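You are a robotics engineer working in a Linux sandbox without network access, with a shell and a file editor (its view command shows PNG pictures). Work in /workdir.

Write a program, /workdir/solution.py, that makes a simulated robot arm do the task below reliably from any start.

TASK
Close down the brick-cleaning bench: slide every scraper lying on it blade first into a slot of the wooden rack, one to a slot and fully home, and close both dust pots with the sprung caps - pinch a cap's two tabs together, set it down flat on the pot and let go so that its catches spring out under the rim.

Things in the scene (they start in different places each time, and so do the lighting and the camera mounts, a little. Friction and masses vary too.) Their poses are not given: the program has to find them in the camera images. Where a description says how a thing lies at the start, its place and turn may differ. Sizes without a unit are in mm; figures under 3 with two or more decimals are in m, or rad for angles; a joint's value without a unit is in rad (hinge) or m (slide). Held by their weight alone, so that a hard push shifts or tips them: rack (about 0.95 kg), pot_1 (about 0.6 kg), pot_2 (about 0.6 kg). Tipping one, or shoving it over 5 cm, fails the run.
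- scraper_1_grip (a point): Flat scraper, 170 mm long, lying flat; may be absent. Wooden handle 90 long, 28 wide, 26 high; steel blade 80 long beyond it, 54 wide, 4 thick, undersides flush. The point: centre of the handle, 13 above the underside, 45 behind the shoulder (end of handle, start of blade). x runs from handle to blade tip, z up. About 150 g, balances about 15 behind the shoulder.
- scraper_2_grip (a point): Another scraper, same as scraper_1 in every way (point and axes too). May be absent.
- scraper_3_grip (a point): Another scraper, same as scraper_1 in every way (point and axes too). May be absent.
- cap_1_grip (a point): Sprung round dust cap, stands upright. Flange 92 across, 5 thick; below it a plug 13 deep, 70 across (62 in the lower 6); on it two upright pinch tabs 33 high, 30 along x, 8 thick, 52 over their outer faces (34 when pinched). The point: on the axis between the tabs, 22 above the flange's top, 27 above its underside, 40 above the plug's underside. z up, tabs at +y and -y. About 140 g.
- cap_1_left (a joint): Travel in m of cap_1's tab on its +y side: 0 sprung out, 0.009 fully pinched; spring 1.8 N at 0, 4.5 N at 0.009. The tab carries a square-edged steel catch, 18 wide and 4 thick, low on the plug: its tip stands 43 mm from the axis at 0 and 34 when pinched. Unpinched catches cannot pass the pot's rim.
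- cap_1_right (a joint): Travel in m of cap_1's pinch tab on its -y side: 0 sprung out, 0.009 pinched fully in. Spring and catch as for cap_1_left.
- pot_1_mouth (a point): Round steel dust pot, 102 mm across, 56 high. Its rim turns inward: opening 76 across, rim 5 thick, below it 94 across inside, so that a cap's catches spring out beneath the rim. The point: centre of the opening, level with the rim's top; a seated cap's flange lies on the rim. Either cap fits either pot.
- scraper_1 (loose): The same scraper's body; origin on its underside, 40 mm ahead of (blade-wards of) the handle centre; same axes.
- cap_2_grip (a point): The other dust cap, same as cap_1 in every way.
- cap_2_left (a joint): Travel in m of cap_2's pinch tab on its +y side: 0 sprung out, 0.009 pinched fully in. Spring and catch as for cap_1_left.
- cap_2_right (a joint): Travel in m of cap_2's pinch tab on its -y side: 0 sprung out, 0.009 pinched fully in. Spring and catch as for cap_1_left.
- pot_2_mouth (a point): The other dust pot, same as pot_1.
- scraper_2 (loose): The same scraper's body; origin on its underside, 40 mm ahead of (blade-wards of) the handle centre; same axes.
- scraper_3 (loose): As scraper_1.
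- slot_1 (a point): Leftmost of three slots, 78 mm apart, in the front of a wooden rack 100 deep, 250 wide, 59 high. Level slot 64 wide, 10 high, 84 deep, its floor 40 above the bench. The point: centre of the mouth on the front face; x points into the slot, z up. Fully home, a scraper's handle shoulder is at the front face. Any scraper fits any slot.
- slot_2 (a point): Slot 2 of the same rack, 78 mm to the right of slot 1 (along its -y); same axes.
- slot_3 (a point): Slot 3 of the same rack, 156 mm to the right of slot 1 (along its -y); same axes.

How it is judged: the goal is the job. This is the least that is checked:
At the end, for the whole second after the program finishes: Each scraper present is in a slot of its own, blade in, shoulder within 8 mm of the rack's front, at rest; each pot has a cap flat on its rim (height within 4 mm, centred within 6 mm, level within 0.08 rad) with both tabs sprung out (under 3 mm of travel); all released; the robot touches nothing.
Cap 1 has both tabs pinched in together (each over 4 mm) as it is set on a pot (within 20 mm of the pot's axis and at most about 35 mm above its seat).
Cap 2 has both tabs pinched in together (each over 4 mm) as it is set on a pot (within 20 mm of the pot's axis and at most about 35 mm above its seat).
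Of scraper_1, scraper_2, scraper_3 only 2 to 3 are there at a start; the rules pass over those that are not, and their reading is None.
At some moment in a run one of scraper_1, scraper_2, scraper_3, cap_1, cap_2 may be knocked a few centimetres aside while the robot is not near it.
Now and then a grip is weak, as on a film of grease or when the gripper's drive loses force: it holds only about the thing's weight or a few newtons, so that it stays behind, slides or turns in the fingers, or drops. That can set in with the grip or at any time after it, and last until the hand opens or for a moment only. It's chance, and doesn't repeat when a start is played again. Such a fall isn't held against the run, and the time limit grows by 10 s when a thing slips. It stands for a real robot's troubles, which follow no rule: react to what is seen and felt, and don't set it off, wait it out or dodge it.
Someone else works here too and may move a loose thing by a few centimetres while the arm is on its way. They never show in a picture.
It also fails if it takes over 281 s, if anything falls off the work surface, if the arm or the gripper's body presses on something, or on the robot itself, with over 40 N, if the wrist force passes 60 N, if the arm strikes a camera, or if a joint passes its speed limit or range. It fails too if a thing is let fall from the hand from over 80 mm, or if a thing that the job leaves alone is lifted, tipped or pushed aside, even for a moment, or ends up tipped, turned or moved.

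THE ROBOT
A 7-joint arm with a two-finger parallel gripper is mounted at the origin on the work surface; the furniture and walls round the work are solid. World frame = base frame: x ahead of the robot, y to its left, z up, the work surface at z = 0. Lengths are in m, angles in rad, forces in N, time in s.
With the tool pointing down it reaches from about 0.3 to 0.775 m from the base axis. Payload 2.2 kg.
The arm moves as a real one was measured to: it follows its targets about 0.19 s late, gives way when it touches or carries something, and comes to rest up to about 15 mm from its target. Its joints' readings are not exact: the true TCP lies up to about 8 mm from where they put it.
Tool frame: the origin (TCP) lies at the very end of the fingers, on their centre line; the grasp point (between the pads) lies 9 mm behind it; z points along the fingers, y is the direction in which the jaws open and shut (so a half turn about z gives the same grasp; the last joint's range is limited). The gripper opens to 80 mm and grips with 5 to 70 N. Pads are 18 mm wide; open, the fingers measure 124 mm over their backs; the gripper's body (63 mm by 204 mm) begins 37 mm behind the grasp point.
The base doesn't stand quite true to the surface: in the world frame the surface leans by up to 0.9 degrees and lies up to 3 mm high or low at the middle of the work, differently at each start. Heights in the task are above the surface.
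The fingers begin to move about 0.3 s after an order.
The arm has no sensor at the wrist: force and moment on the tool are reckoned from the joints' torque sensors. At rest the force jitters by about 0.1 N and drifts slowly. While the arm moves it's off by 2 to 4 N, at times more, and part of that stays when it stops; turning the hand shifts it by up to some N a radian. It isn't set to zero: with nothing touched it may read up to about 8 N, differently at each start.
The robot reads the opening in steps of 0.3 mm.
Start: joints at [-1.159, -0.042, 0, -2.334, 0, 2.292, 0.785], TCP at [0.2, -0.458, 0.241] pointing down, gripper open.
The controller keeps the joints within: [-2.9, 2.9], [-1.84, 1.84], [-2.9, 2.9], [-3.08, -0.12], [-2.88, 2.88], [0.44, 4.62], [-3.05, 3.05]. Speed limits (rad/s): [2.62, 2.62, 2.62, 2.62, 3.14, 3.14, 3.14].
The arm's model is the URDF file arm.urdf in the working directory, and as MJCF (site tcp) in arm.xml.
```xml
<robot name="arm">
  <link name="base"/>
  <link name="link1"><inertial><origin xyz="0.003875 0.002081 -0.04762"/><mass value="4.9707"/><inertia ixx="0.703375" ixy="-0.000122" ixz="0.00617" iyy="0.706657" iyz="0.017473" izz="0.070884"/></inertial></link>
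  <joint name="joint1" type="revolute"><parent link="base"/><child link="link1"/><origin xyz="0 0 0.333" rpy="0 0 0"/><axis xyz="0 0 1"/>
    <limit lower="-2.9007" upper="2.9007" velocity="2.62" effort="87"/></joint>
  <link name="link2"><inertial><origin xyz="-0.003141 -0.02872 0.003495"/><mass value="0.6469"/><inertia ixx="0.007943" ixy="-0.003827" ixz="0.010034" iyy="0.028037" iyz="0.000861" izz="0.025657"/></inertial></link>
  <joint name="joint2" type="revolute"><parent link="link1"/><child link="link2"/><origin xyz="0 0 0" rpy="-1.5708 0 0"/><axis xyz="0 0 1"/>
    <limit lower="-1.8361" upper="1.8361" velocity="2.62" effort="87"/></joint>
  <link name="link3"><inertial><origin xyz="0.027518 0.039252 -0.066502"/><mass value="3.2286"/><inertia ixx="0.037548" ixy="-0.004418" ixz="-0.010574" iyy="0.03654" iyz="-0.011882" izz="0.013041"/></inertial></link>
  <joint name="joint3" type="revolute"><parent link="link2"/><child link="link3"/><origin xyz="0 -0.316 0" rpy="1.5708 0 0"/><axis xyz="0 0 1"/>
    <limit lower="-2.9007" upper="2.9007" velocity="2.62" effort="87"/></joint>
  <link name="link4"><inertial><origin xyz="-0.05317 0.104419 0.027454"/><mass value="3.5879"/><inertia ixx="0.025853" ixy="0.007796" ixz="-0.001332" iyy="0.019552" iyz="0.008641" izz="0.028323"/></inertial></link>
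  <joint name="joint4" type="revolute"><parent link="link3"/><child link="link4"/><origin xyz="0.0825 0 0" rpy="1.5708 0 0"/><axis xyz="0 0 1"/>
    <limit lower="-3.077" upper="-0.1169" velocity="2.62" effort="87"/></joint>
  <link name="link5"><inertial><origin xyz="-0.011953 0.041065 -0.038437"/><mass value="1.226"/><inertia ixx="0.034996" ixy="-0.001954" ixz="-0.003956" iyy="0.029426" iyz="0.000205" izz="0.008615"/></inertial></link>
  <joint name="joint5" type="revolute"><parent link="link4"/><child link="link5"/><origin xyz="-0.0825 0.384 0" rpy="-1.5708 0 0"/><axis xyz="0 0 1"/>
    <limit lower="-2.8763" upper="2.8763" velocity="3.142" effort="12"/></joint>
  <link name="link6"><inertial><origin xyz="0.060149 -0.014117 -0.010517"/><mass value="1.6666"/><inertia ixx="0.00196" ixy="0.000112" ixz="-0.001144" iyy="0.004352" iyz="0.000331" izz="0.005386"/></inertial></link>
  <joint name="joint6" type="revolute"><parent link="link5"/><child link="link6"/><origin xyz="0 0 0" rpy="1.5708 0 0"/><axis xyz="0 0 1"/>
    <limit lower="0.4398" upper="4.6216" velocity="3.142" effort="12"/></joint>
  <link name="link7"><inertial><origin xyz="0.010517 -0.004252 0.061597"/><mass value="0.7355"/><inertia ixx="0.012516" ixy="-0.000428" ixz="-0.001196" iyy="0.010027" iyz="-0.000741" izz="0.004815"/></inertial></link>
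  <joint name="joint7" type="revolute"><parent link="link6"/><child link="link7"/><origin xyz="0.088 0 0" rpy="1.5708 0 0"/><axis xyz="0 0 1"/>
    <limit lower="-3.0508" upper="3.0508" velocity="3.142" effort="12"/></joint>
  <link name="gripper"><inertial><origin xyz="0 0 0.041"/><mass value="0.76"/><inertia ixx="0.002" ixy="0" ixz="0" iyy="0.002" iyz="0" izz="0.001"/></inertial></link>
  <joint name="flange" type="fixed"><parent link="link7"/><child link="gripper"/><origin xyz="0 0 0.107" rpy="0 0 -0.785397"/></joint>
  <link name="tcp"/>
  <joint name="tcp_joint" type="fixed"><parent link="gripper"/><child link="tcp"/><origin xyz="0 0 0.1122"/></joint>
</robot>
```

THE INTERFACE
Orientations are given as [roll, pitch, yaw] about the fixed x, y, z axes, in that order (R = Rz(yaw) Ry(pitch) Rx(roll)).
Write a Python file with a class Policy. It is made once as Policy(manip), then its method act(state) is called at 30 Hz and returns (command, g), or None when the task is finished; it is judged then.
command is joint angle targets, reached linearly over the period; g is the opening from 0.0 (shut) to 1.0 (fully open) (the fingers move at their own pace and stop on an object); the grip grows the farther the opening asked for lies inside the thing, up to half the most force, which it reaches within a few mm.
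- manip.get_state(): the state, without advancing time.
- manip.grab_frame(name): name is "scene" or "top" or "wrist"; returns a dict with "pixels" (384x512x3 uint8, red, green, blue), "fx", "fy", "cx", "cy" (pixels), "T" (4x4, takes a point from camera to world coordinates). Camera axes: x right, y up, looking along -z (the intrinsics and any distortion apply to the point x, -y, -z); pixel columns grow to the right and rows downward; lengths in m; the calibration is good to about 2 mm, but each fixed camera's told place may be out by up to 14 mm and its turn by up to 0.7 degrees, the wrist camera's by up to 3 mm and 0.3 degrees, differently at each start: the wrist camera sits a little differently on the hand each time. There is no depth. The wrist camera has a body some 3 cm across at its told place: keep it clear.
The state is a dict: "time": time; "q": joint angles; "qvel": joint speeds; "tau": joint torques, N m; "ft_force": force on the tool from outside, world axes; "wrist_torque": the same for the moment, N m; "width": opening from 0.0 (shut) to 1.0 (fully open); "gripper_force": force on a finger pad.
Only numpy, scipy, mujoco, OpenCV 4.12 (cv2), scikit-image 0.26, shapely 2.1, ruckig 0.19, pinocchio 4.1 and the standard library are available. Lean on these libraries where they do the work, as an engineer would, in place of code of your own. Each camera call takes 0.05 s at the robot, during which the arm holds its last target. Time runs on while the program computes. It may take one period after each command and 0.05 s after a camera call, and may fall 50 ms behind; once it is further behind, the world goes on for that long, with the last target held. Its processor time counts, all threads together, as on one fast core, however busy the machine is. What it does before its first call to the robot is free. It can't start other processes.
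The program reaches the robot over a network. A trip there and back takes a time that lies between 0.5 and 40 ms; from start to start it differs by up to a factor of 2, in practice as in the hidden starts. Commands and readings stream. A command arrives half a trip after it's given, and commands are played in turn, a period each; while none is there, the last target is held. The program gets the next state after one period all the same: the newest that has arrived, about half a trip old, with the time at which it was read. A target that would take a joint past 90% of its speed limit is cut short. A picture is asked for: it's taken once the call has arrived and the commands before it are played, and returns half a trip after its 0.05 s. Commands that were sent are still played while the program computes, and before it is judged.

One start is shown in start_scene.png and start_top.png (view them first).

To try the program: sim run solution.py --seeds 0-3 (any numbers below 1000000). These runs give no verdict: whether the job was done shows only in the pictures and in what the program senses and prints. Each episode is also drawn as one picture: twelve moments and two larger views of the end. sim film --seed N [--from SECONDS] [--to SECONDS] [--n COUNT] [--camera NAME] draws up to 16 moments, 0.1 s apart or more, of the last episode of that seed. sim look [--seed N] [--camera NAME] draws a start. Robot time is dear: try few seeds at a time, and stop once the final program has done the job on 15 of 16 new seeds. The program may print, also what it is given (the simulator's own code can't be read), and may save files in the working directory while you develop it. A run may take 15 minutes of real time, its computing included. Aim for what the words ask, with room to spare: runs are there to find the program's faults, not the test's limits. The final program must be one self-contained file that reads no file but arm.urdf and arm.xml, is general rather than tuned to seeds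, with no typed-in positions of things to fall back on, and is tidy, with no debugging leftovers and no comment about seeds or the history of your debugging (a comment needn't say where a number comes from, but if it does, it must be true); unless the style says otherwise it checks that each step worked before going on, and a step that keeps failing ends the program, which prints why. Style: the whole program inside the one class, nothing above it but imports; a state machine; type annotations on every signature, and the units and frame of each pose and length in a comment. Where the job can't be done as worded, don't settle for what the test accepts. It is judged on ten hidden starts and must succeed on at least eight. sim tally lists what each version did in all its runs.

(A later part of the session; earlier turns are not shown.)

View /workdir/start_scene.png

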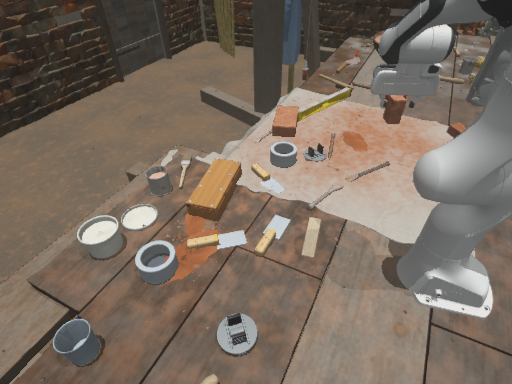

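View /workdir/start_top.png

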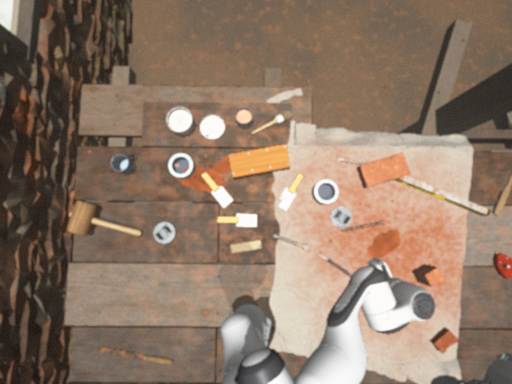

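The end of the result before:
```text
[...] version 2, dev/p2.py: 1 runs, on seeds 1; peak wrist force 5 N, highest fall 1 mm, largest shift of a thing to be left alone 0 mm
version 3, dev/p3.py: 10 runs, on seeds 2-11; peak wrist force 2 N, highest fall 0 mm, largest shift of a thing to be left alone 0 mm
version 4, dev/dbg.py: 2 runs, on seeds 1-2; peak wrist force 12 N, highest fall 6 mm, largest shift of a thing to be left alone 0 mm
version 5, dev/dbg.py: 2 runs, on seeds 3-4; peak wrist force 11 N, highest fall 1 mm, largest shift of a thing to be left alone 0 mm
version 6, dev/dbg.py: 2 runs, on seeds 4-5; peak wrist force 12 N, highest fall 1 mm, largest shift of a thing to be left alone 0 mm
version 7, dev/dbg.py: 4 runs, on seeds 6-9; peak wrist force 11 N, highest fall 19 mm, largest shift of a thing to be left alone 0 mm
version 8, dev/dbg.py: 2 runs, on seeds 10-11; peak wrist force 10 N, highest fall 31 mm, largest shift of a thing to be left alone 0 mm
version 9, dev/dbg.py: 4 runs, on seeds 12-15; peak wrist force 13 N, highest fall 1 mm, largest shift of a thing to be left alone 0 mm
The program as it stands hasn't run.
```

```bash
cd /workdir && cat -n solution.py | sed -n 244,408p
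```

```bash
cd /workdir && cat -n solution.py | sed -n 640,950p
```

```bash
cd /workdir && cat -n solution.py | sed -n 950,1260p
```

```text
   244	        yield from self._move(self._holding(self._in_slot(self.place, start, 0.035)))
   245	        yield from self._move(self._holding(self._in_slot(self.place, start, offset)), speed=0.1)
   246	        problem = self._check_hold((yield from self._look()))
   247	        if problem:
   248	            return self._retry(problem, "put_down")
   249	        yield from self._move(self._holding(self._in_slot(self.place, start, offset)), speed=0.08)
   250	        yield from self._settle()
   251	
   252	        # The rack slides too easily for force alone to tell; stop where the camera first sees its top.
   253	        self.entered.add(self.place)
   254	        inside = self._holding(self._in_slot(self.place, self.held[0] - 0.082, offset))
   255	        stopped = yield from self._feel(inside, 0.02, 2.2)
   256	        if stopped or not self._blade_covered((yield from self._look())):
   257	            self.misses += 1
   258	            yield from self._move(self._holding(self._in_slot(self.place, start, offset)), speed=0.06)
   259	            if not stopped:  # the tip has pushed the rack along
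   260	                self.rack = self._compose(self.rack, np.array([0.015, 0, 0, 0, 0, 0]))
   261	            return self._retry("the blade does not enter the slot", "insert")
   262	        self.misses = 0
   263	        self.filled.add(self.place)
   264	        yield from self._slide_home(-0.002, offset)
   265	        return "check_rack"
   266	
   267	    def _check_rack(self) -> Steps:
   268	        """See from above whether the scraper in each filled slot is fully home."""
   269	        yield from self._rise(min(self.goal[2] + 0.04, 0.13))
   270	        self.opening = self.FULL_OPENING
   271	        yield from self._move(self._compose(np.r_[self.rack[:3], 0, 0, self.rack[5]],
   272	                                            np.array([-0.03, 0.02, 0.225, 0, 0, 0])), speed=0.35)
   273	        view = yield from self._look()
   274	        rack = self._fit_rack(view, self.rack, tilt=0.01, needed=3)
   275	        if rack is None:
   276	            return self._retry("the rack is not where it was seen", "survey")
   277	        self.rack = rack
   278	        for slot in sorted(self.filled):
   279	            self.kind, self.place = "scraper", slot
   280	            found = self._locate_racked(view, slot)
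   281	            if found is None:
   282	                self.filled.discard(slot)
   283	                return self._retry("the scraper is not in its slot", "survey")
   284	            if self._relative(self.rack, found)[0] < -0.004:
   285	                self.thing = found
   286	                return self._retry("the scraper is not fully home", "push_home")
   287	        return "choose"
   288	
   289	    def _push_home(self) -> Steps:
   290	        """Grip a scraper that hangs part way out of its slot, level it and slide it home."""
   291	        self.opening = self.OPENING["racked"]
   292	        grasp = self._grasp_pose(-0.024, 0.012)
   293	        yield from self._travel(self._raised(grasp, 0.045))
   294	        yield from self._feel(grasp, 0.035, 4.0)
   295	        if (yield from self._grip()):
   296	            out = self._relative(self.rack, self.thing)[0]
   297	            yield from self._move(self._holding(self._in_slot(self.place, out, -0.001)), speed=0.04)
   298	            yield from self._slide_home(0.0, -0.001)
   299	        else:
   300	            yield from self._release(self.OPENING["racked"])
   301	        return "check_rack"
   302	
   303	    def _pick_cap(self) -> Steps:
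   304	        """Pinch the cap's tabs together and lift it."""
   305	        self.opening = self.OPENING["cap"]
   306	        for height in (0.14, 0.085):  # m, TCP above the plug's underside
   307	            for _ in range(3):
   308	                before = self.thing
   309	                yield from self._travel(self._over(self.thing, 0.0, height))
   310	                found = self._locate_cap((yield from self._look()), self.thing)
   311	                if found is None:
   312	                    return self._retry("the cap is not where it was seen", "survey")
   313	                self.thing = found
   314	                if self._near(found, before, 0.015, 0.2):
   315	                    break
   316	        grasp = self._grasp_pose(0.0, 0.029)
   317	        yield from self._move(self._raised(grasp, 0.032))
   318	        if (yield from self._feel(grasp, 0.035, 4.0)) and self.goal[2] > grasp[2] + 0.006:
   319	            yield from self._rise(self.goal[2] + 0.06)
   320	            return self._retry("the hand met something above the cap", "pick_cap")
   321	        if not (yield from self._grip_and_lift(0.045)):
   322	            return self._retry("the cap was not pinched", "put_down")
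   323	        if np.abs(self.thing[3:5]).max() > 0.06:
   324	            return self._retry("the cap was lying askew", "put_down")
   325	        return "seat_cap"
   326	
   327	    def _seat_cap(self) -> Steps:
   328	        """Centre the pinched cap over its pot, set it down on the rim and let the catches spring out."""
   329	        look = self._holding(self._on_pot(self.place, 0.048, 0.018))  # the mouth shows ahead of the cap
   330	        yield from self._rise(self._clear_height(look) - self.held[2])
   331	        yield from self._move(np.r_[look[:2], max(look[2], self.goal[2]), look[3:]], speed=0.3)
   332	        yield from self._move(look)
   333	        view = yield from self._look()
   334	        problem = self._check_hold(view)
   335	        if problem:
   336	            return self._retry(problem, "put_down")
   337	        pot = self._locate_pot(view, self.pots[self.place])
   338	        if pot is None:
   339	            self.stale = True
   340	            return self._retry("the pot is not where it was seen", "put_down")
   341	        self.pots[self.place] = pot
   342	
   343	        aside = ((0, 0), (0, 0), (0.002, 0), (-0.002, 0), (0, 0.002), (0, -0.002))[self.misses % 6]  # m, cap frame
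   344	        seat = self._holding(self._compose(self._on_pot(self.place, self.OVERREACH, -self.PLUG_DEPTH), np.r_[aside, 0, 0, 0, 0]))
   345	        yield from self._move(self._raised(seat, self.PLUG_DEPTH + 0.008), speed=0.1)
   346	        yield from self._settle()
   347	        stopped = yield from self._feel(self._raised(seat, -0.005), 0.018, 4.0)
   348	        if stopped and self.goal[2] > seat[2] + 0.0035 and self._gripping():
   349	            self.misses += 1
   350	            return self._retry("the cap does not sink onto the rim", "seat_cap")
   351	        self.misses = 0
   352	        yield from self._release(self.OPENING["cap"])
   353	        return "check_pot"
   354	
   355	    def _check_pot(self) -> Steps:
   356	        """See from above whether the cap lies flat and centred on the pot with its tabs sprung out."""
   357	        seated = self._on_pot(self.place, 0.0, -self.PLUG_DEPTH)
   358	        self.closed.discard(self.place)
   359	        yield from self._rise(seated[2] + 0.065)
   360	        yield from self._move(self._over(seated, 0.0, 0.105), speed=0.35)
   361	        view = yield from self._look()
   362	        found = self._locate_cap(view, seated)
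   363	        if found is None:
   364	            return self._retry("the cap is not on its pot", "survey")
   365	        self.thing = found
   366	        rim = self._fit(view, self.rim_outline, self.pots[self.place], (0.005, 0.005, 0.001, 1e-4, 1e-4, 1e-4), 0.004)
   367	        if self._support(view, self.rim_outline, rim) > 0.8:
   368	            self.pots[self.place] = rim
   369	        if not self._seated(view, found):
   370	            return self._retry("the cap is not seated", "pick_cap")
   371	        self.closed.add(self.place)
   372	        return "choose"
   373	
   374	    def _put_down(self) -> Steps:
   375	        """Set a badly held thing down where it came from, to be gripped afresh."""
   376	        if self.held is None or self._width() < 0.015:  # there is nothing to set down
   377	            yield from self._release(self.OPENING[self.kind])
   378	            return "pick_" + self.kind if self._near(self.goal, self.thing, 0.07, 0.5) else "survey"
   379	        spot = self.spots[self.kind]
   380	        skew = self.held[5]  # rad
   381	        yaw = self._yaw_within_reach(np.r_[spot[:5], spot[5] - skew], margin=0.1 + abs(skew)) + skew
   382	        rest = np.r_[spot[:2], self._bench_height(spot), 0.0, 0.0, yaw]
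   383	        target = self._holding(rest)
   384	        target[3:5] = 0.0
   385	        if np.linalg.norm(target[:2] - self.goal[:2]) > 0.02:
   386	            yield from self._rise(max(self._clear_height(target), 0.085) - self.held[2])
   387	        yield from self._move(np.r_[target[:2], self.goal[2], target[3:]], speed=0.2)
   388	        yield from self._feel(self._raised(target, -0.006), 0.045, 3.5)
   389	        yield from self._release(self.OPENING[self.kind])
   390	        self.thing = rest
   391	        return "survey" if self.stale else "pick_" + self.kind
   392	
   393	    # ------------------------------------------------------------------ gripping
   394	
   395	    def _width(self) -> float:
   396	        """The gripper's opening, m."""
   397	        return self.sensed["width"] * self.FULL_OPENING
   398	
   399	    def _gripping(self) -> bool:
   400	        """Whether the fingers press on a handle, or hold both tabs pinched."""
   401	        return 0.022 < self._width() < 0.037 and self.sensed["gripper_force"] > 10.0
   402	
   403	    def _grasp_pose(self, x: float, z: float) -> np.ndarray:
   404	        """The hand pose (world) with the TCP at `x`, `z` (m) in the frame of self.thing; level unless that leans."""
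   405	        pose = self._compose(self.thing, np.array([x, 0.0, z, 0.0, 0.0, 0.0]))
   406	        pose[3:5] = np.where(np.abs(pose[3:5]) > 0.06, np.clip(pose[3:5], -0.45, 0.45), 0.0)
   407	        return pose
   408
```

```text
   640	            error, part = np.r_[target[:3, 3] - matrix[:3, 3], turn], jacobian[:, free]
   641	            q[free] += np.linalg.solve(part.T @ part + 1e-4 * np.eye(6), part.T @ error)
   642	            q = np.clip(q, self.JOINT_LOW, self.JOINT_HIGH)
   643	        self.plan[-1], self.goal = q, pose.copy()
   644	
   645	    def _servo(self) -> np.ndarray:
   646	        """Joint targets (rad) that make the soft, sticky arm follow the reference closely."""
   647	        tolerance = 0.0013  # rad
   648	        due, next_due, previous, reference = self.plan
   649	        velocity = (reference - previous) / self.PERIOD
   650	        acceleration = (reference - 2 * previous + next_due) / self.PERIOD ** 2
   651	        error = due - self.sensed["q"]
   652	        rate_error = (next_due - due) / self.PERIOD - self.sensed["qvel"]
   653	
   654	        jacobian, inertial = self._kinematics(reference)[1], np.zeros(7)
   655	        mujoco.mj_makeM(self.model, self.data)
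   656	        mujoco.mj_mulM(self.model, self.data, inertial, acceleration)
   657	        stiffness = np.diag(self.JOINT_STIFFNESS) + jacobian.T * self.TOOL_STIFFNESS @ jacobian
   658	        damping = np.diag(self.JOINT_DAMPING) + jacobian.T * self.TOOL_DAMPING @ jacobian
   659	
   660	        calm = 1 / (1 + (np.abs(velocity).max() / 0.35) ** 2)  # feedback fades out in fast moves
   661	        self.trim += calm * self.PERIOD * 3 * stiffness @ np.clip(error, -0.01, 0.01)
   662	        self.trim = np.clip(self.trim, -7 * self.JOINT_FRICTION, 7 * self.JOINT_FRICTION)
   663	        growing = np.clip(self.nudge + 0.5 * self.PERIOD * np.clip(error / tolerance, -1, 1), -1, 1)
   664	        self.nudge = np.where(np.abs(self.sensed["qvel"]) < 0.004, growing, 0.6 * self.nudge)
   665	        sliding = np.clip(velocity / 0.003 + 1.3 * error / tolerance, -1, 1)
   666	        torque = inertial + damping @ velocity + self.JOINT_FRICTION * (0.87 * sliding + self.nudge) + self.trim
   667	        target = reference + calm * (0.7 * error + 0.06 * rate_error) + np.linalg.solve(stiffness, torque)
   668	        return np.clip(target, self.JOINT_LOW, self.JOINT_HIGH)
   669	
   670	    def _line(self, target: np.ndarray, speed: float) -> list[np.ndarray]:
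   671	        """Hand poses (world), one a period, along a straight line to `target` at up to `speed` (m/s)."""
   672	        start, end = self.goal, np.r_[target[:5], self._yaw_within_reach(target)]
   673	        length = max(np.linalg.norm(end[:3] - start[:3]), np.abs(end[3:] - start[3:]).max() * speed / 1.2, 1e-5)
   674	        limits, profile = ruckig.InputParameter(1), ruckig.Trajectory(1)
   675	        limits.target_position, limits.max_velocity = [length], [speed]
   676	        limits.max_acceleration, limits.max_jerk = [min(3 * speed, 0.7)], [min(12 * speed, 2.5)]
   677	        ruckig.Ruckig(1).calculate(limits, profile)
   678	        times = np.arange(1, np.ceil(profile.duration / self.PERIOD) + 1) * self.PERIOD
   679	        return [start + (end - start) * profile.at_time(min(t, profile.duration))[0][0] / length for t in times]
   680	
   681	    def _move(self, target: np.ndarray, speed: float = 0.25) -> Steps:
   682	        """Move the hand straight to `target` (pose, world) at up to `speed` (m/s)."""
   683	        for pose in self._line(target, speed):
   684	            self._aim(pose)
   685	            yield
   686	
   687	    def _rise(self, z: float) -> Steps:
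   688	        """Move the TCP straight up to world `z` (m) unless it is higher already."""
   689	        if self.goal[2] < z - 0.001:
   690	            yield from self._move(self._raised(self.goal, z - self.goal[2]))
   691	
   692	    def _travel(self, target: np.ndarray) -> Steps:
   693	        """Bring the empty hand to `target` (pose, world), over the top of everything if the way is long."""
   694	        if not self._near(target, self.goal, 0.085, 0.3):
   695	            yield from self._rise(0.13)
   696	            if target[2] < 0.12:
   697	                yield from self._move(self._raised(target, 0.13 - target[2]), speed=0.35)
   698	        yield from self._move(target, speed=0.35)
   699	
   700	    def _feel(self, target: np.ndarray, speed: float, force: float) -> Steps:
   701	        """Move to `target` (pose, world) at `speed` (m/s); stop and return True on meeting `force` (N)."""
   702	        yield from self._settle(0.0015)
   703	        direction = target[:3] - self.goal[:3]
   704	        direction /= np.linalg.norm(direction)
   705	        path, at_start = self._line(target, speed), self.forces[-1]
   706	        for pose in path + path[-1:] * 8:
   707	            # The reading drifts as the joints move, so it is compared with its own recent past.
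   708	            recent = np.median(list(self.forces)[:8], axis=0)
   709	            if ((recent - self.forces[-1]) @ direction > force
   710	                    or np.linalg.norm(self.forces[-1] - at_start) > force + 8.0):
   711	                self._aim(np.r_[self._hand()[:3], self.goal[3:]])
   712	                self.plan.extend([self.plan[-1]] * self.plan.maxlen)
   713	                yield
   714	                return True
   715	            self._aim(pose)
   716	            yield
   717	        return False
   718	
   719	    def _wait(self, duration: float) -> Steps:
   720	        """Hold still for `duration` (s)."""
   721	        for _ in range(round(duration / self.PERIOD)):
   722	            yield
   723	
   724	    def _settle(self, tolerance: float = 0.0006) -> Steps:
   725	        """Wait, for 1.5 s at most, until the TCP rests within `tolerance` (m) of the goal."""
   726	        for _ in range(45):
   727	            error = self._hand() - self.goal
   728	            if (np.abs(error[:3]).max() < tolerance and np.abs(error[3:]).max() < 7 * tolerance
   729	                    and np.abs(self.sensed["qvel"]).max() < 0.015):
   730	                return
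   731	            yield
   732	
   733	    def _look(self) -> Steps:
   734	        """Come to rest and return a wrist view."""
   735	        yield from self._wait(0.15)
   736	        yield from self._settle(0.004)
   737	        view = self._prepare(self.manip.grab_frame("wrist"), self._width())
   738	        yield
   739	        return view
   740	
   741	    # ------------------------------------------------------------------ pictures
   742	
   743	    def _prepare(self, frame: dict, width: float) -> View:
   744	        """Colour maps (0 to 1) of a wrist frame, with the gripper at opening `width` (m) masked out."""
   745	        def ramp(values: np.ndarray, low: float, high: float) -> np.ndarray:
   746	            return np.clip((values - low) / (high - low), 0.0, 1.0)
   747	
   748	        rgb = cv2.GaussianBlur(frame["pixels"].astype(np.float32) / 255, (0, 0), 0.6)
   749	        hue, saturation, value = cv2.split(cv2.cvtColor(rgb, cv2.COLOR_RGB2HSV))
   750	        warmth = (rgb[..., 0] - rgb[..., 2]) / (rgb.sum(axis=2) + 0.06)
   751	        yellow = (ramp(hue + 36 * saturation, 43, 48) * ramp(hue, 24, 28) * (hue < 70) * ramp(saturation, 0.04, 0.1)
   752	                  * (1 - 0.6 * ramp(hue + 100 * saturation, 90, 96)))  # the last factor tones down the orange rack
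   753	        slope = np.sqrt((cv2.Sobel(rgb, -1, 1, 0) ** 2 + cv2.Sobel(rgb, -1, 0, 1) ** 2).sum(axis=2))
   754	        span = int(0.035 * frame["fx"] / max(frame["T"][2][3] - 0.04, 0.05)) | 1  # px, wider than a cap's tab
   755	        surround = cv2.morphologyEx(value, cv2.MORPH_CLOSE, np.ones((span, span), np.uint8))
   756	        view = SimpleNamespace(
   757	            rgb=rgb, camera=np.array(frame["T"]), hand=self._vector(frame["T"] @ np.linalg.inv(self.mount)),
   758	            focal=np.array([frame["fx"], frame["fy"]]), centre=np.array([frame["cx"], frame["cy"]]),
   759	            clear=np.ones(value.shape, np.float32), saturation=saturation,
   760	            maps={"steel": ramp(warmth, 0.026, 0.009), "light": value, "yellow": yellow, "edge": ramp(slope, 0.1, 0.4),
   761	                  "dark": ramp(value / (surround + 0.01), 0.65, 0.3)})
   762	        boxes = [((-0.009, 0.009), (side * width / 2, side * (width / 2 + 0.013)), (0.0, 0.02)) for side in (-1, 1)]
   763	        boxes += [((-0.01, 0.01), (side * width / 2, side * (width / 2 + 0.028)), (0.02, 0.046)) for side in (-1, 1)]
   764	        boxes += [((0.0, 0.018), (-self.BODY_HALF_Y, self.BODY_HALF_Y), (self.BODY_HEIGHT, 0.05))]
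   765	        for box in boxes:  # m, hand frame
   766	            self._hide(view, self._transform(view.hand, np.stack(np.meshgrid(*box), -1).reshape(-1, 3)), 10)
   767	        return view
   768	
   769	    @staticmethod
   770	    def _project(view: View, points: np.ndarray) -> np.ndarray:
   771	        """Pixel columns and rows of `points` (n x 3, m, world)."""
   772	        local = (points - view.camera[:3, 3]) @ view.camera[:3, :3]
   773	        return view.centre + view.focal * local[:, :2] * [1.0, -1.0] / np.maximum(-local[:, 2:], 0.005)
   774	
   775	    @staticmethod
   776	    def _sample(image: np.ndarray, pixels: np.ndarray) -> np.ndarray:
   777	        """`image` at `pixels` (rows x columns x 2), zero outside the picture."""
   778	        return cv2.remap(image, pixels.astype(np.float32), None, cv2.INTER_LINEAR)
   779	
   780	    def _hide(self, view: View, points: np.ndarray, margin: int) -> None:
   781	        """Mark the hull of `points` (n x 3, m, world), grown by `margin` (px), as hidden in `view`."""
   782	        hull = cv2.convexHull(self._project(view, points).round().astype(np.int32))
   783	        cv2.fillConvexPoly(view.clear, hull, 0.0)
   784	        cv2.polylines(view.clear, [hull], True, 0.0, 2 * margin)
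   785	
   786	    def _best_view(self, views: Sequence[View], pose: np.ndarray) -> View:
   787	        """The view that shows the most of the surroundings of `pose` (world), and that most squarely."""
   788	        around = pose[:3] + np.mgrid[-0.08:0.08:9j, -0.08:0.08:9j, 0:0:1j].reshape(3, -1).T
   789	        return max(views, key=lambda view: self._sample(view.clear, self._project(view, around)[None]).mean()
   790	                   - 0.3 * np.linalg.norm(view.camera[:2, 3] - pose[:2]))
   791	
   792	    @staticmethod
   793	    def _band(x0: float, x1: float, y0: float, y1: float) -> Mask:
   794	        """The mask from `x0` to `x1` and, on both sides, from `y0` to `y1` (m, the thing's own frame)."""
   795	        return lambda x, y: (x0 < x) & (x < x1) & (y0 <= np.abs(y)) & (np.abs(y) < y1)
   796	
   797	    @staticmethod
   798	    def _ring(inner: float, outer: float) -> Mask:
   799	        """The mask between two radii (m) about the thing's own origin."""
   800	        return lambda x, y: (inner <= np.hypot(x, y)) & (np.hypot(x, y) < outer)
   801	
   802	    def _search(self, views: Sequence[View], layers: Sequence[Layer], yaws: Sequence[float],
   803	                area: tuple[np.ndarray, np.ndarray], size: float, count: int) -> list[tuple[float, np.ndarray]]:
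   804	        """Find a pattern by correlation in plan view: the `count` best (score, [x, y, yaw]), m, world.
   805	
   806	        A layer is (colour map, world z, mask over the thing's own x and y, weight of the map's mean under
   807	        that mask). `area` is the centre and half size searched (m, world xy), `size` the pattern's radius (m).
   808	        """
   809	        centre, half = area
   810	        radius, cells = int(size / self.CELL), (half / self.CELL).astype(int)
   811	        x, y = np.meshgrid(*(centre[i] + self.CELL * np.arange(-cells[i] - radius, cells[i] + radius + 1)
   812	                             for i in (0, 1)), indexing="ij")
   813	        plans = {}
   814	        for name, z in {layer[:2] for layer in layers}:
   815	            points = np.c_[x.ravel(), y.ravel(), np.full(x.size, z)]
   816	            total, seen = np.zeros((2, *x.shape), np.float32)
   817	            for view in views:
   818	                pixels = self._project(view, points).reshape(*x.shape, 2)
   819	                total += self._sample(view.maps[name] * view.clear, pixels)
   820	                seen += self._sample(view.clear, pixels)
   821	            plans[name, z] = total / np.maximum(seen, 1.0)
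   822	        dx, dy = self.CELL * np.mgrid[-radius:radius + 1, -radius:radius + 1]
   823	        scores = np.zeros((len(yaws), *(2 * cells + 1)), np.float32)
   824	        for score, yaw in zip(scores, yaws):
   825	            u, v = dx * np.cos(yaw) + dy * np.sin(yaw), dy * np.cos(yaw) - dx * np.sin(yaw)
   826	            for key, plan in plans.items():
   827	                masks = [(layer[2](u, v), layer[3]) for layer in layers if layer[:2] == key]
   828	                kernel = sum(mask * weight / mask.sum() for mask, weight in masks)
   829	                score += cv2.matchTemplate(plan, kernel.astype(np.float32), cv2.TM_CCORR)
   830	        best, turn, found = scores.max(axis=0), scores.argmax(axis=0), []
   831	        for _ in range(count):
   832	            i, j = np.unravel_index(best.argmax(), best.shape)
   833	            found.append((float(best[i, j]), np.array([x[i + radius, 0], y[0, j + radius], yaws[turn[i, j]]])))
   834	            cv2.circle(best, (int(j), int(i)), int(0.045 / self.CELL), -9.0, -1)
   835	        return found
   836	
   837	    # ------------------------------------------------------------------ outline fitting
   838	
   839	    def _build_outlines(self) -> None:
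   840	        """Outlines as rows of [x, y, normal x, normal y, bottom z, top z, edge radius, colour], m, own frame."""
   841	        self.colours = ("steel", "yellow", "light", "dark")
   842	
   843	        def side(a: Sequence[float], b: Sequence[float], bottom: float, top: float, radius: float,
   844	                 colour: str) -> np.ndarray:
   845	            length = np.linalg.norm(np.subtract(b, a))
   846	            points = np.linspace(a, b, int(length / 0.002) + 2)[1:-1]
   847	            rest = [(b[1] - a[1]) / length, (a[0] - b[0]) / length, bottom, top, radius, self.colours.index(colour)]
   848	            return np.c_[points, np.tile(rest, (len(points), 1))]
   849	
   850	        def circle(radius: float, outward: int, bottom: float, top: float, colour: str) -> np.ndarray:
   851	            angles = np.linspace(0, 2 * np.pi, 90, endpoint=False)
   852	            radial = np.c_[np.cos(angles), np.sin(angles)]
   853	            rest = [bottom, top, 0.0, self.colours.index(colour)]
   854	            return np.c_[radius * radial, outward * radial, np.tile(rest, (len(angles), 1))]
   855	
   856	        tip, b, tail, h = self.BLADE_LENGTH, self.BLADE_HALF_WIDTH, -self.HANDLE_LENGTH, self.HANDLE_HALF_WIDTH
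   857	        heel = -0.006  # the blade's rear edge shows on both sides of the handle
   858	        corners = [(heel, -0.018), (heel, -b), (tip, -b), (tip, b), (heel, b), (heel, 0.018)]
   859	        self.blade_outline = np.vstack([side(start, end, 0.0, self.BLADE_THICKNESS, 0.0, "steel")
   860	                                        for start, end in zip(corners, corners[1:])])
   861	        sides = [((-0.014, h), (tail + 0.005, h)), ((tail, 0.011), (tail, -0.011)), ((tail + 0.005, -h), (-0.014, -h))]
   862	        self.handle_outline = np.vstack([side(start, end, 0.0, self.HANDLE_HEIGHT, 0.005, "yellow")
   863	                                         for start, end in sides])
   864	        self.scraper_outline = np.vstack([self.blade_outline, self.handle_outline])
   865	        self.flange_outline = circle(self.FLANGE_RADIUS, 1, self.PLUG_DEPTH, self.FLANGE_TOP, "steel")
   866	        x, outer, inner = self.TAB_HALF_LENGTH, self.TAB_OUTER, self.TAB_OUTER - self.TAB_THICKNESS
   867	        sides = np.array([((x, outer), (-x, outer)), ((-x, inner), (x, inner)),
   868	                          ((x, inner), (x, outer)), ((-x, outer), (-x, inner))])
   869	        tabs = [side(start, end, self.FLANGE_TOP, self.TAB_TOP, 0.001, "dark") for start, end in [*sides, *-sides]]
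   870	        self.tabs_outline = np.vstack(tabs)
   871	        self.cap_outline = np.vstack([self.flange_outline, self.tabs_outline])
   872	        self.mouth_outline = circle(self.MOUTH_RADIUS, -1, 0.0, 0.0, "light")
   873	        self.rim_outline = circle(self.POT_RADIUS, 1, 0.0, 0.0, "steel")
   874	        self.pot_outline = np.vstack([self.rim_outline, self.mouth_outline])
   875	
   876	    def _silhouette(self, view: View, outline: np.ndarray, pose: np.ndarray) -> tuple[np.ndarray, np.ndarray]:
   877	        """Points (m) and outward directions, in the thing's frame, of `outline` as `view` sees it at `pose`."""
   878	        eye = (np.linalg.inv(self._matrix(pose)) @ view.camera)[:3, 3]
   879	        flat, (bottom, top, radius) = outline[:, 2:4], outline[:, 4:7].T
   880	        facing = ((eye[:2] - outline[:, :2]) * flat).sum(axis=1) > 0
   881	        axis = np.c_[outline[:, :2] - flat * radius[:, None], np.where(facing, bottom + radius, top - radius)]
   882	        outward = np.cross(np.c_[-flat[:, 1], flat[:, 0], np.zeros(len(flat))], eye - axis)
   883	        outward /= np.linalg.norm(outward, axis=1, keepdims=True)
   884	        return axis + outward * radius[:, None], outward
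   885	
   886	    def _edges(self, view: View, outline: np.ndarray, pose: np.ndarray, reach: float) -> SimpleNamespace:
   887	        """Look up to `reach` (m) to either side of `outline` at `pose` (world) for its edge in the picture."""
   888	        points, outward = self._silhouette(view, outline, pose)
   889	        pixels = self._project(view, self._transform(pose, points))
   890	        along = np.c_[-outline[:, 3], outline[:, 2], np.zeros(len(outline))]
   891	        tangent = self._project(view, self._transform(pose, points + 1e-4 * along)) - pixels
   892	        normal = tangent[:, ::-1] * [-1.0, 1.0] / np.linalg.norm(tangent, axis=1, keepdims=True)
   893	        scale = ((self._project(view, self._transform(pose, points + 1e-4 * outward)) - pixels)
   894	                 * normal).sum(axis=1) / 1e-4  # px/m
   895	        half = int(2 * max(reach * np.median(scale), 3.0))
   896	        steps = 0.5 * np.arange(-half - 5, half + 6)  # px
   897	        lines = pixels[:, None] + steps[:, None] * normal[:, None]
   898	        rgb = self._sample(view.rgb, lines)
   899	        contrast = np.linalg.norm(rgb[:, 2:] - rgb[:, :-2], axis=2)[:, 4:-4]
   900	        colour = np.stack([self._sample(view.maps[name], lines) for name in self.colours])
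   901	        colour = colour[outline[:, 7].astype(int), np.arange(len(outline))]
   902	        drop = np.clip(colour[:, :-10] - colour[:, 10:], 0.0, 1.0)
   903	        offsets = steps[5:-5]
   904	        strength = np.sqrt(contrast) * (0.25 + drop) * (1 - 0.4 * (offsets / offsets[-1]) ** 2)
   905	        strength[:, 1:-1] *= contrast[:, 1:-1] >= np.maximum(contrast[:, :-2], contrast[:, 2:])
   906	        peak = strength[:, 1:-1].argmax(axis=1) + 1
   907	        weights = contrast ** 2 * (np.abs(offsets - offsets[peak, None]) <= 1.0)
   908	        shift = (weights * offsets).sum(axis=1) / (weights.sum(axis=1) + 1e-9)
   909	        visible = self._sample(view.clear, lines[:, half:half + 11]).min(axis=1) > 0.99
   910	        return SimpleNamespace(points=points, normal=normal, pixels=pixels + shift[:, None] * normal, shift=shift,
   911	                               scale=scale, visible=visible,
   912	                               found=visible & (strength[np.arange(len(peak)), peak] > 0.06))
   913	
   914	    def _support(self, view: View, outline: np.ndarray, pose: np.ndarray) -> float:
   915	        """The share of the visible part of `outline` at `pose` (world) that has an edge in the picture."""
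   916	        edges = self._edges(view, outline, pose, 0.002)
   917	        on_edge = edges.found & (np.abs(edges.shift) < np.maximum(1.4, 0.0008 * edges.scale))
   918	        return float(on_edge.sum() / max(edges.visible.sum(), 0.25 * len(outline)))
   919	
   920	    def _best_supported(self, view: View, outline: np.ndarray,
   921	                        poses: Sequence[np.ndarray]) -> tuple[float, np.ndarray]:
   922	        """(Support, pose) of whichever of `poses` (world) puts `outline` best on the picture's edges."""
   923	        return max(((self._support(view, outline, pose), pose) for pose in poses), key=lambda item: item[0])
   924	
   925	    def _fit_resting(self, view: View, outline: np.ndarray, guess: np.ndarray,
   926	                     perches: Sequence[tuple[float, float, float]]) -> tuple[float, np.ndarray]:
   927	        """(Support, pose in world) of a thing that lies flat near `guess` or, if that fits badly, on something.
   928	
   929	        `perches` are the other ways to try: (height above the guess in m, roll, pitch in rad).
   930	        """
   931	        flat = self._fit(view, outline, guess, (0.01, 0.01, 0.004, 0.003, 0.005, 0.1), 0.008)
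   932	        support = self._support(view, outline, flat)
   933	        if support > 0.8 or not perches:
   934	            return support, flat
   935	        sight = (view.camera[:3, 3] - guess[:3]) / (view.camera[2, 3] - guess[2])
   936	        fits = [self._fit(view, outline, np.r_[guess[:3] + height * sight, roll, pitch, guess[5]],
   937	                          (0.01, 0.01, 0.015, 0.1, 0.15, 0.1), 0.012) for height, roll, pitch in perches]
   938	        perched = self._best_supported(view, outline, fits)
   939	        differs = perched[1][2] - guess[2] > 0.008 or np.abs(perched[1][3:5]).max() > 0.1
   940	        return perched if differs and perched[0] > support + 0.15 else (support, flat)
   941	
   942	    def _fit(self, view: View, outline: np.ndarray, guess: np.ndarray, spread: Sequence[float],
   943	             reach: float) -> np.ndarray:
   944	        """The pose (world) at which `outline` matches the picture, within about `reach` (m) of `guess`.
   945	
   946	        `spread` is how far the guess may be out along and about each of its own axes (m, rad).
   947	        """
   948	        step = np.zeros(6)  # in units of `spread`
   949	        for distance in (reach, max(reach / 2, 0.002), 0.002, 0.002):
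   950	            edges = self._edges(view, outline, self._compose(guess, step * spread), distance)
```

```text
   950	            edges = self._edges(view, outline, self._compose(guess, step * spread), distance)
   951	            points, pixels, normal = (part[edges.found] for part in (edges.points, edges.pixels, edges.normal))
   952	            noise = max(0.5, 0.2 * distance * np.median(edges.scale))  # px
   953	            weight = 20 / max(len(points), 20)  # neighbouring points share their errors
   954	
   955	            def residuals(trial: np.ndarray) -> np.ndarray:
   956	                seen = self._project(view, self._transform(guess, self._transform(trial * spread, points)))
   957	                miss = ((seen - pixels) * normal).sum(axis=1) / noise
   958	                return np.r_[np.sign(miss) * np.sqrt(weight * np.log1p(miss ** 2)), trial]
   959	
   960	            step = least_squares(residuals, step, method="lm", ftol=1e-4, max_nfev=80).x
   961	        return self._compose(guess, step * spread)
   962	
   963	    # ------------------------------------------------------------------ finding the things
   964	
   965	    def _read_bench(self, views: Sequence[View]) -> str:
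   966	        """Find the rack, pots, caps and scrapers in the survey's views; say what is amiss, if anything."""
   967	        rack = self._find_rack(views)
   968	        if rack is None:
   969	            return "the rack was not found"
   970	        self.rack = rack
   971	        seen = set()
   972	        for slot in self.entered:
   973	            racked = self._locate_racked(self._best_view(views, self._in_slot(slot, -0.04, 0.0)), slot)
   974	            if racked is not None:
   975	                seen.add(slot)
   976	                self._erase(views, racked, self.handle_outline)
   977	        self.filled |= seen
   978	        covered = self._find_pots(views)
   979	        if len(self.pots) < 2:
   980	            return "a pot was not found"
   981	        self._find_caps(views, covered)
   982	        self._find_scrapers(views)
   983	        self.scraper_count = max(self.scraper_count, len(self.scrapers) + len(seen))
   984	        return ""
   985	
   986	    def _erase(self, views: Sequence[View], pose: np.ndarray, outline: np.ndarray) -> None:
   987	        """Take a thing found at `pose` (world) out of the colour maps, so that it is not found again."""
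   988	        points = self._transform(pose, np.vstack([outline[:, [0, 1, 4]], outline[:, [0, 1, 5]]]))
   989	        for view in views:
   990	            hull = cv2.convexHull(self._project(view, points).round().astype(np.int32))
   991	            for name in ("steel", "yellow"):
   992	                cv2.fillConvexPoly(view.maps[name], hull, 0.0)
   993	
   994	    def _screw_heads(self, view: View) -> np.ndarray:
   995	        """Centres (px) of the small, round, pale spots on strongly coloured ground."""
   996	        diameter = 0.007 * view.focal[0] / (view.camera[2, 3] - self.RACK_HEIGHT)  # px
   997	        pale = ((view.saturation < 0.25) | (view.clear < 1)).astype(np.uint8)
   998	        _, _, stats, centres = cv2.connectedComponentsWithStats(pale)
   999	        sides, area = stats[:, 2:4], stats[:, 4]
  1000	        inside = (stats[:, :2] > 0).all(axis=1) & (stats[:, :2] + sides < pale.shape[::-1]).all(axis=1)
  1001	        keep = (inside & (sides.min(axis=1) > 0.45 * diameter) & (sides.max(axis=1) < 1.6 * diameter)
  1002	                & (area > 0.55 * sides.prod(axis=1)))
  1003	        angles = np.linspace(0, 2 * np.pi, 12, endpoint=False)
  1004	        ring = centres[:, None] + 0.85 * diameter * np.c_[np.cos(angles), np.sin(angles)]
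  1005	        return centres[keep & (np.median(self._sample(view.saturation, ring), axis=1) > 0.33)]
  1006	
  1007	    def _find_rack(self, views: Sequence[View]) -> Optional[np.ndarray]:
  1008	        """The rack's pose (world), from the pattern of screw heads on its top; its front faces the robot."""
  1009	        for view in views:
  1010	            view.maps["screw"] = np.zeros_like(view.clear)
  1011	            for centre in self._screw_heads(view):
  1012	                cv2.circle(view.maps["screw"], centre.round().astype(int).tolist(), 5, 1.0, -1)
  1013	
  1014	        def screws(u: np.ndarray, v: np.ndarray) -> np.ndarray:
  1015	            return np.any([np.hypot(u - x, v - y) < 0.005 for x, y, _ in self.SCREWS], axis=0)
  1016	
  1017	        layers = [("screw", self.RACK_HEIGHT, screws, 1.0)]
  1018	        _, (x, y, yaw) = self._search(views, layers, np.arange(-1.0, 1.0, 0.04), self.SURVEY_AREA, 0.155, 1)[0]
  1019	        guess = np.array([x, y, 0.0, 0.0, 0.0, yaw])
  1020	        nearest_first = sorted(views, key=lambda view: np.linalg.norm(view.camera[:2, 3] - guess[:2]))
  1021	        fits = (self._fit_rack(view, guess, tilt=0.01, needed=5) for view in nearest_first)
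  1022	        return next((pose for pose in fits if pose is not None), None)
  1023	
  1024	    def _fit_rack(self, view: View, guess: np.ndarray, tilt: float, needed: int) -> Optional[np.ndarray]:
  1025	        """The rack's pose (world) near `guess` from at least `needed` screw heads; `tilt` (rad) is its play."""
  1026	        heads = self._screw_heads(view)
  1027	        distance = view.camera[2, 3] - self.RACK_HEIGHT  # m
  1028	        gaps = np.linalg.norm(self._project(view, self._transform(guess, self.SCREWS))[:, None] - heads, axis=2)
  1029	        matched = gaps.min(axis=1, initial=np.inf) < 0.02 * view.focal[0] / distance
  1030	        if matched.sum() < needed:
  1031	            return None
  1032	        screws, heads = self.SCREWS[matched], heads[gaps[matched].argmin(axis=1)]
  1033	        spread = np.array([0.005, 0.005, 0.0015 if len(screws) < 4 else 0.005, tilt, tilt, 0.02])  # m, rad
  1034	
  1035	        def residuals(step: np.ndarray) -> np.ndarray:
  1036	            seen = self._project(view, self._transform(self._compose(guess, step * spread), screws))
  1037	            return np.r_[(seen - heads).ravel() / 0.4, step]
  1038	
  1039	        fit = least_squares(residuals, np.zeros(6), loss="soft_l1")
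  1040	        return self._compose(guess, fit.x * spread) if np.median(np.abs(fit.fun[:-6])) < 3 else None
  1041	
  1042	    def _pot_layers(self, z: float) -> list[Layer]:
  1043	        """The pattern of an open pot whose mouth is at world `z` (m): a bright steel ring."""
  1044	        rim = self._ring(0.039, 0.05)
  1045	        return [("steel", z, rim, 0.5), ("light", z, rim, 1.0), ("light", z, self._ring(0.028, 0.036), -1.0)]
  1046	
  1047	    def _find_pots(self, views: Sequence[View]) -> set[int]:
  1048	        """Find the open pots; return those not seen open, which keep their last known pose."""
  1049	        found = []
  1050	        layers = self._pot_layers(self.rack[2] + self.POT_HEIGHT)
  1051	        for _, (x, y, _) in self._search(views, layers, [0.0], self.SURVEY_AREA, 0.055, 6):
  1052	            guess = np.array([x, y, self._bench_height(np.array([x, y])) + self.POT_HEIGHT, 0.0, 0.0, 0.0])
  1053	            view = self._best_view(views, guess)
  1054	            pose = self._fit(view, self.pot_outline, guess, (0.01, 0.01, 0.003, 1e-4, 1e-4, 1e-4), 0.008)
  1055	            if min(self._support(view, self.mouth_outline, pose), self._support(view, self.pot_outline, pose)) > 0.65:
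  1056	                found.append(pose)
  1057	                self._erase(views, pose, self.pot_outline - [0, 0, 0, 0, self.POT_HEIGHT, 0, 0, 0])
  1058	        if len(self.pots) < 2:
  1059	            self.pots = found[:2]
  1060	            return set()
  1061	        covered = set(range(len(self.pots)))
  1062	        for pose in found[:2]:
  1063	            index = int(np.argmin([np.linalg.norm(pot[:2] - pose[:2]) for pot in self.pots]))
  1064	            self.pots[index] = pose
  1065	            covered.discard(index)
  1066	        self.closed &= covered
  1067	        return covered
  1068	
  1069	    def _locate_pot(self, view: View, guess: np.ndarray) -> Optional[np.ndarray]:
  1070	        """The pose (world) of the open pot within about 2 cm of `guess`."""
  1071	        _, (x, y, _) = self._search([view], self._pot_layers(guess[2]), [0.0], (guess[:2], np.full(2, 0.02)), 0.055, 1)[0]
  1072	        fits = [self._fit(view, self.pot_outline, start, (0.005, 0.005, 0.005, 1e-4, 1e-4, 1e-4), 0.006)
  1073	                for start in (guess, np.r_[x, y, guess[2:]])]
  1074	        support, pose = self._best_supported(view, self.pot_outline, fits)
  1075	        return pose if support > 0.5 else None
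  1076	
  1077	    def _cap_candidates(self, views: Sequence[View], z: float, area: tuple[np.ndarray, np.ndarray],
  1078	                        count: int) -> list[tuple[float, np.ndarray]]:
  1079	        """(Quality, pose in world) of the caps in `area` (see _search) that stand near world `z` (m)."""
  1080	        layers = [("steel", z + self.FLANGE_TOP, self._ring(0.0, 0.044), 1.0),
  1081	                  ("steel", z + self.FLANGE_TOP, self._ring(0.049, 0.061), -0.5),
  1082	                  ("edge", z + self.FLANGE_TOP, self._ring(0.044, 0.048), 0.7),
  1083	                  ("dark", z + 0.035, self._ring(0.0, 0.028), 0.5)]
  1084	        found = []
  1085	        perches = [(0.01, roll, pitch) for roll, pitch in ((0.25, 0), (-0.25, 0), (0, 0.25), (0, -0.25))]
  1086	        for score, (x, y, _) in self._search(views, layers, [0.0], area, 0.063, count):
  1087	            guess = np.array([x, y, z, 0.0, 0.0, 0.0])
  1088	            view = self._best_view(views, guess)
  1089	            support, pose = self._fit_resting(view, self.flange_outline, guess, perches if score > 1.0 else [])
  1090	            starts = [self._turn_to_tabs(view, pose)] if support > 0.6 else []
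  1091	            for pot in self.pots:  # a pot's rim is easily taken for the flange, so there the tabs go first
  1092	                if np.linalg.norm(pot[:2] - guess[:2]) < 0.03:
  1093	                    seated = self._turn_to_tabs(view, np.r_[x, y, pot[2] - self.PLUG_DEPTH, 0.0, 0.0, 0.0])
  1094	                    starts.append(self._fit(view, self.tabs_outline, seated, (0.01, 0.01, 1e-4, 1e-4, 1e-4, 0.2), 0.006))
  1095	            for start in starts:
  1096	                pose = self._fit(view, self.cap_outline, start, (0.003, 0.003, 0.003, 0.003, 0.003, 0.15), 0.0025)
  1097	                match = self._tab_match(view, pose, (0.0, 0.0))
  1098	                quality = (self._support(view, self.flange_outline, pose)
  1099	                           + 2 * self._support(view, self.tabs_outline, pose) + match)
  1100	                if quality > 2.0 and match > 0.35:
  1101	                    found.append((quality, pose))
  1102	        return sorted(found, key=lambda item: -item[0])
  1103	
  1104	    def _turn_to_tabs(self, view: View, cap: np.ndarray) -> np.ndarray:
  1105	        """`cap` (pose, world) turned about its axis to match its tabs, with its x away from the robot."""
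  1106	        turns = np.arctan2(cap[1], cap[0]) - cap[5] + np.arange(-1.3, -1.3 + np.pi, 0.04)
  1107	        return max((self._compose(cap, np.array([0, 0, 0, 0, 0, turn])) for turn in turns),
  1108	                   key=lambda pose: self._tab_match(view, pose, (0.0, 0.0)))
  1109	
  1110	    def _tab_match(self, view: View, cap: np.ndarray, travel: tuple[float, float]) -> float:
  1111	        """Overlap (0 to 1) of what is dark at `cap` (pose, world) with its tabs, pinched by `travel` (m)."""
  1112	        around = np.stack(np.meshgrid((-0.032, 0.032), (-0.032, 0.032), (self.FLANGE_TOP, self.TAB_TOP)), -1)
  1113	        around = self._project(view, cap[:3] + around.reshape(-1, 3))
  1114	        low = np.clip(around.min(axis=0), 0, np.array(view.clear.shape[::-1]) - 1).astype(int)
  1115	        high = np.maximum(around.max(axis=0).astype(int), low + 1)
  1116	        window = np.s_[low[1]:high[1], low[0]:high[0]]
  1117	        dark, clear = view.maps["dark"][window], view.clear[window]
  1118	        tabs = np.zeros(dark.shape, np.uint8)
  1119	        for side, pinch in zip((1, -1), travel):
  1120	            outer = self.TAB_OUTER - pinch
  1121	            box = np.meshgrid((-self.TAB_HALF_LENGTH, self.TAB_HALF_LENGTH),
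  1122	                              (side * outer, side * (outer - self.TAB_THICKNESS)), (self.FLANGE_TOP, self.TAB_TOP))
  1123	            pixels = self._project(view, self._transform(cap, np.stack(box, -1).reshape(-1, 3))) - low
  1124	            cv2.fillConvexPoly(tabs, cv2.convexHull((16 * pixels).astype(np.int32)), 1, shift=4)
  1125	        return float(2 * (tabs * dark * clear).sum() / (((tabs + dark) * clear).sum() + 1e-9))
  1126	
  1127	    def _tab_travel(self, view: View, cap: np.ndarray) -> float:
  1128	        """How far (m) the more pinched of the tabs of `cap` (pose, world) stands in."""
  1129	        travels = np.arange(-0.002, 0.0095, 0.001)
  1130	        left = max(travels, key=lambda travel: self._tab_match(view, cap, (travel, 0.0)))
  1131	        right = max(travels, key=lambda travel: self._tab_match(view, cap, (0.0, travel)))
  1132	        return float(max(left, right))
  1133	
  1134	    def _locate_cap(self, view: View, guess: np.ndarray) -> Optional[np.ndarray]:
  1135	        """The pose (world) of the cap that stands within a few cm of `guess`, turned as nearly like it as can be."""
  1136	        found = [pose for _, pose in self._cap_candidates([view], guess[2], (guess[:2], np.full(2, 0.09)), 2)
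  1137	                 if all(np.linalg.norm(pose[:2] - self.pots[pot][:2]) > 0.06 for pot in self.closed)]
  1138	        if not found:
  1139	            return None
  1140	        pose = found[0]
  1141	        if abs(self._wrap(pose[5] + np.pi - guess[5])) < 0.5:
  1142	            return self._compose(pose, np.array([0, 0, 0, 0, 0, np.pi]))
  1143	        return pose
  1144	
  1145	    def _find_caps(self, views: Sequence[View], covered: set[int]) -> None:
  1146	        """Find the caps that still need a pot, whether they stand on the bench or lie on a `covered` pot."""
  1147	        self.caps, self.doubted = [], []
  1148	        for index in covered:
  1149	            pot = self.pots[index]
  1150	            found = self._cap_candidates(views, pot[2] - 0.008, (pot[:2], np.full(2, 0.045)), 1)
  1151	            if index not in self.closed:
  1152	                self.caps += [pose for _, pose in found[:1]]
  1153	            elif not found or np.linalg.norm(found[0][1][:2] - pot[:2]) > 0.008:
  1154	                self.doubted.append(index)
  1155	        for _, pose in self._cap_candidates(views, self.rack[2], self.SURVEY_AREA, 6):
  1156	            if (len(self.caps) + len(self.closed) < 2
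  1157	                    and all(np.linalg.norm(pose[:2] - other[:2]) > 0.07 for other in self.pots + self.caps)):
  1158	                self.caps.append(pose)
  1159	                self._erase(views, pose, self.flange_outline)
  1160	
  1161	    def _handle_layers(self, z: float) -> list[Layer]:
  1162	        """The pattern of a scraper's handle at world `z` (m): yellow, with none beside or behind it."""
  1163	        return [("yellow", z, self._band(-0.088, -0.008, 0.0, 0.012), 1.0),
  1164	                ("yellow", z, self._band(-0.095, 0.0, 0.021, 0.031), -0.6),
  1165	                ("yellow", z, self._band(-0.104, -0.093, 0.0, 0.012), -0.2)]
  1166	
  1167	    def _scraper_candidates(self, views: Sequence[View], z: float, area: tuple[np.ndarray, np.ndarray],
  1168	                            count: int) -> list[np.ndarray]:
  1169	        """Poses (world), best first, of the scrapers with their shoulders in `area` (see _search) near `z` (m)."""
  1170	        layers = self._handle_layers(z + 0.016) + [
  1171	            ("yellow", z + 0.016, self._band(0.007, 0.043, 0.0, 0.012), -0.4),
  1172	            ("steel", z + 0.004, self._band(0.004, 0.08, 0.0, 0.026), 0.8),
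  1173	            ("steel", z + 0.004, self._band(0.0, 0.08, 0.03, 0.04), -0.4)]
  1174	        perches = [(0.018, 0, -0.2), (0.038, 0, -0.42), (0.02, 0, 0.25), (0.04, 0, 0.0), (self.RACK_HEIGHT, 0, 0.0)]
  1175	        found = []
  1176	        for score, (x, y, yaw) in self._search(views, layers, np.linspace(-np.pi, np.pi, 73)[1:], area, 0.108, count):
  1177	            guess = np.array([x, y, z, 0.0, 0.0, yaw])
  1178	            view = self._best_view(views, guess)
  1179	            _, pose = self._fit_resting(view, self.scraper_outline, guess, [] if found or score < 0.8 else perches)
  1180	            support = [self._support(view, outline, pose) for outline in (self.handle_outline, self.blade_outline)]
  1181	            if score + np.mean(support) > 1.6 and min(support) > 0.3:
  1182	                found.append(pose)
  1183	        return found
  1184	
  1185	    def _locate_scraper(self, view: View, guess: np.ndarray) -> Optional[np.ndarray]:
  1186	        """The pose (world) of the scraper that lies within a few cm of `guess`."""
  1187	        found = self._scraper_candidates([view], guess[2], (guess[:2], np.full(2, 0.09)), 2)
  1188	        return next((pose for pose in found if self._near(pose, guess, 0.11, 1.4)), None)
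  1189	
  1190	    def _find_scrapers(self, views: Sequence[View]) -> None:
  1191	        """Find the scrapers on the bench, the clearest first, so that none lends its blade to another."""
  1192	        self.scrapers = []
  1193	        for _ in range(len(self.SLOT_Y) - len(self.filled)):
  1194	            found = self._scraper_candidates(views, self.rack[2], self.SURVEY_AREA, 2)
  1195	            if not found:
  1196	                break
  1197	            self.scrapers.append(found[0])
  1198	            self._erase(views, found[0], self.blade_outline)
  1199	            self._erase(views, found[0], self.handle_outline)
  1200	
  1201	    def _locate_racked(self, view: View, slot: int) -> Optional[np.ndarray]:
  1202	        """The pose (world) of the scraper whose blade is wholly or partly in a slot, if there is one."""
  1203	        layers = self._handle_layers(self.rack[2] + 0.056)
  1204	        area = (self._in_slot(slot, -0.032, 0.0)[:2], np.array([0.04, 0.03]))
  1205	        score, (x, y, yaw) = self._search([view], layers, self.rack[5] + np.arange(-0.42, 0.43, 0.06), area, 0.108, 1)[0]
  1206	        if score < 0.35:
  1207	            return None
  1208	        pose = np.array([x, y, self.rack[2] + 0.04, 0.0, 0.0, yaw])
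  1209	        for reach in (0.008, 0.004):
  1210	            local = self._relative(self.rack, pose)
  1211	            out = np.clip(-local[0], 0.0, 0.07)  # m of blade before the rack
  1212	            # It tips over the slot's floor until its tip meets the roof or its handle the bench.
  1213	            droop = min(0.006 / (self.BLADE_LENGTH - out), 0.04 / (self.HANDLE_LENGTH + out))  # rad
  1214	            guess = self._compose(self.rack, np.r_[local[:2], 0.04 - out * droop, 0.0, -droop, local[5]])
  1215	            outline = self.scraper_outline[self.scraper_outline[:, 0] < out - 0.006]
  1216	            pose = self._fit(view, outline, guess, (0.01, 0.005, 0.0005, 0.002, 0.003, 0.06), reach)
  1217	        local = self._relative(self.rack, pose)
  1218	        off_centre = local[1] - local[0] * np.tan(local[5]) - self.SLOT_Y[slot]  # m, at the slot's mouth
  1219	        in_slot = -0.068 < local[0] < 0.008 and abs(off_centre) < 0.012
  1220	        return pose if in_slot and score + self._support(view, outline, pose) > 1.1 else None
  1221	
  1222	    def _locate_held(self, view: View) -> Optional[np.ndarray]:
  1223	        """The pose (hand frame) of the held thing, near where it was last."""
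  1224	        scraper = self.kind == "scraper"
  1225	        outline = self.blade_outline if scraper else self.flange_outline
  1226	        spread = (0.005, 0.005, 0.005, 0.001, 0.05, 0.1) if scraper else (0.005, 0.005, 0.005, 0.001, 0.004, 1e-4)
  1227	        pose = self._fit(view, outline, self._compose(view.hand, self.held), spread, 0.005 if scraper else 0.003)
  1228	        return self._relative(view.hand, pose) if self._support(view, outline, pose) > 0.5 else None
```

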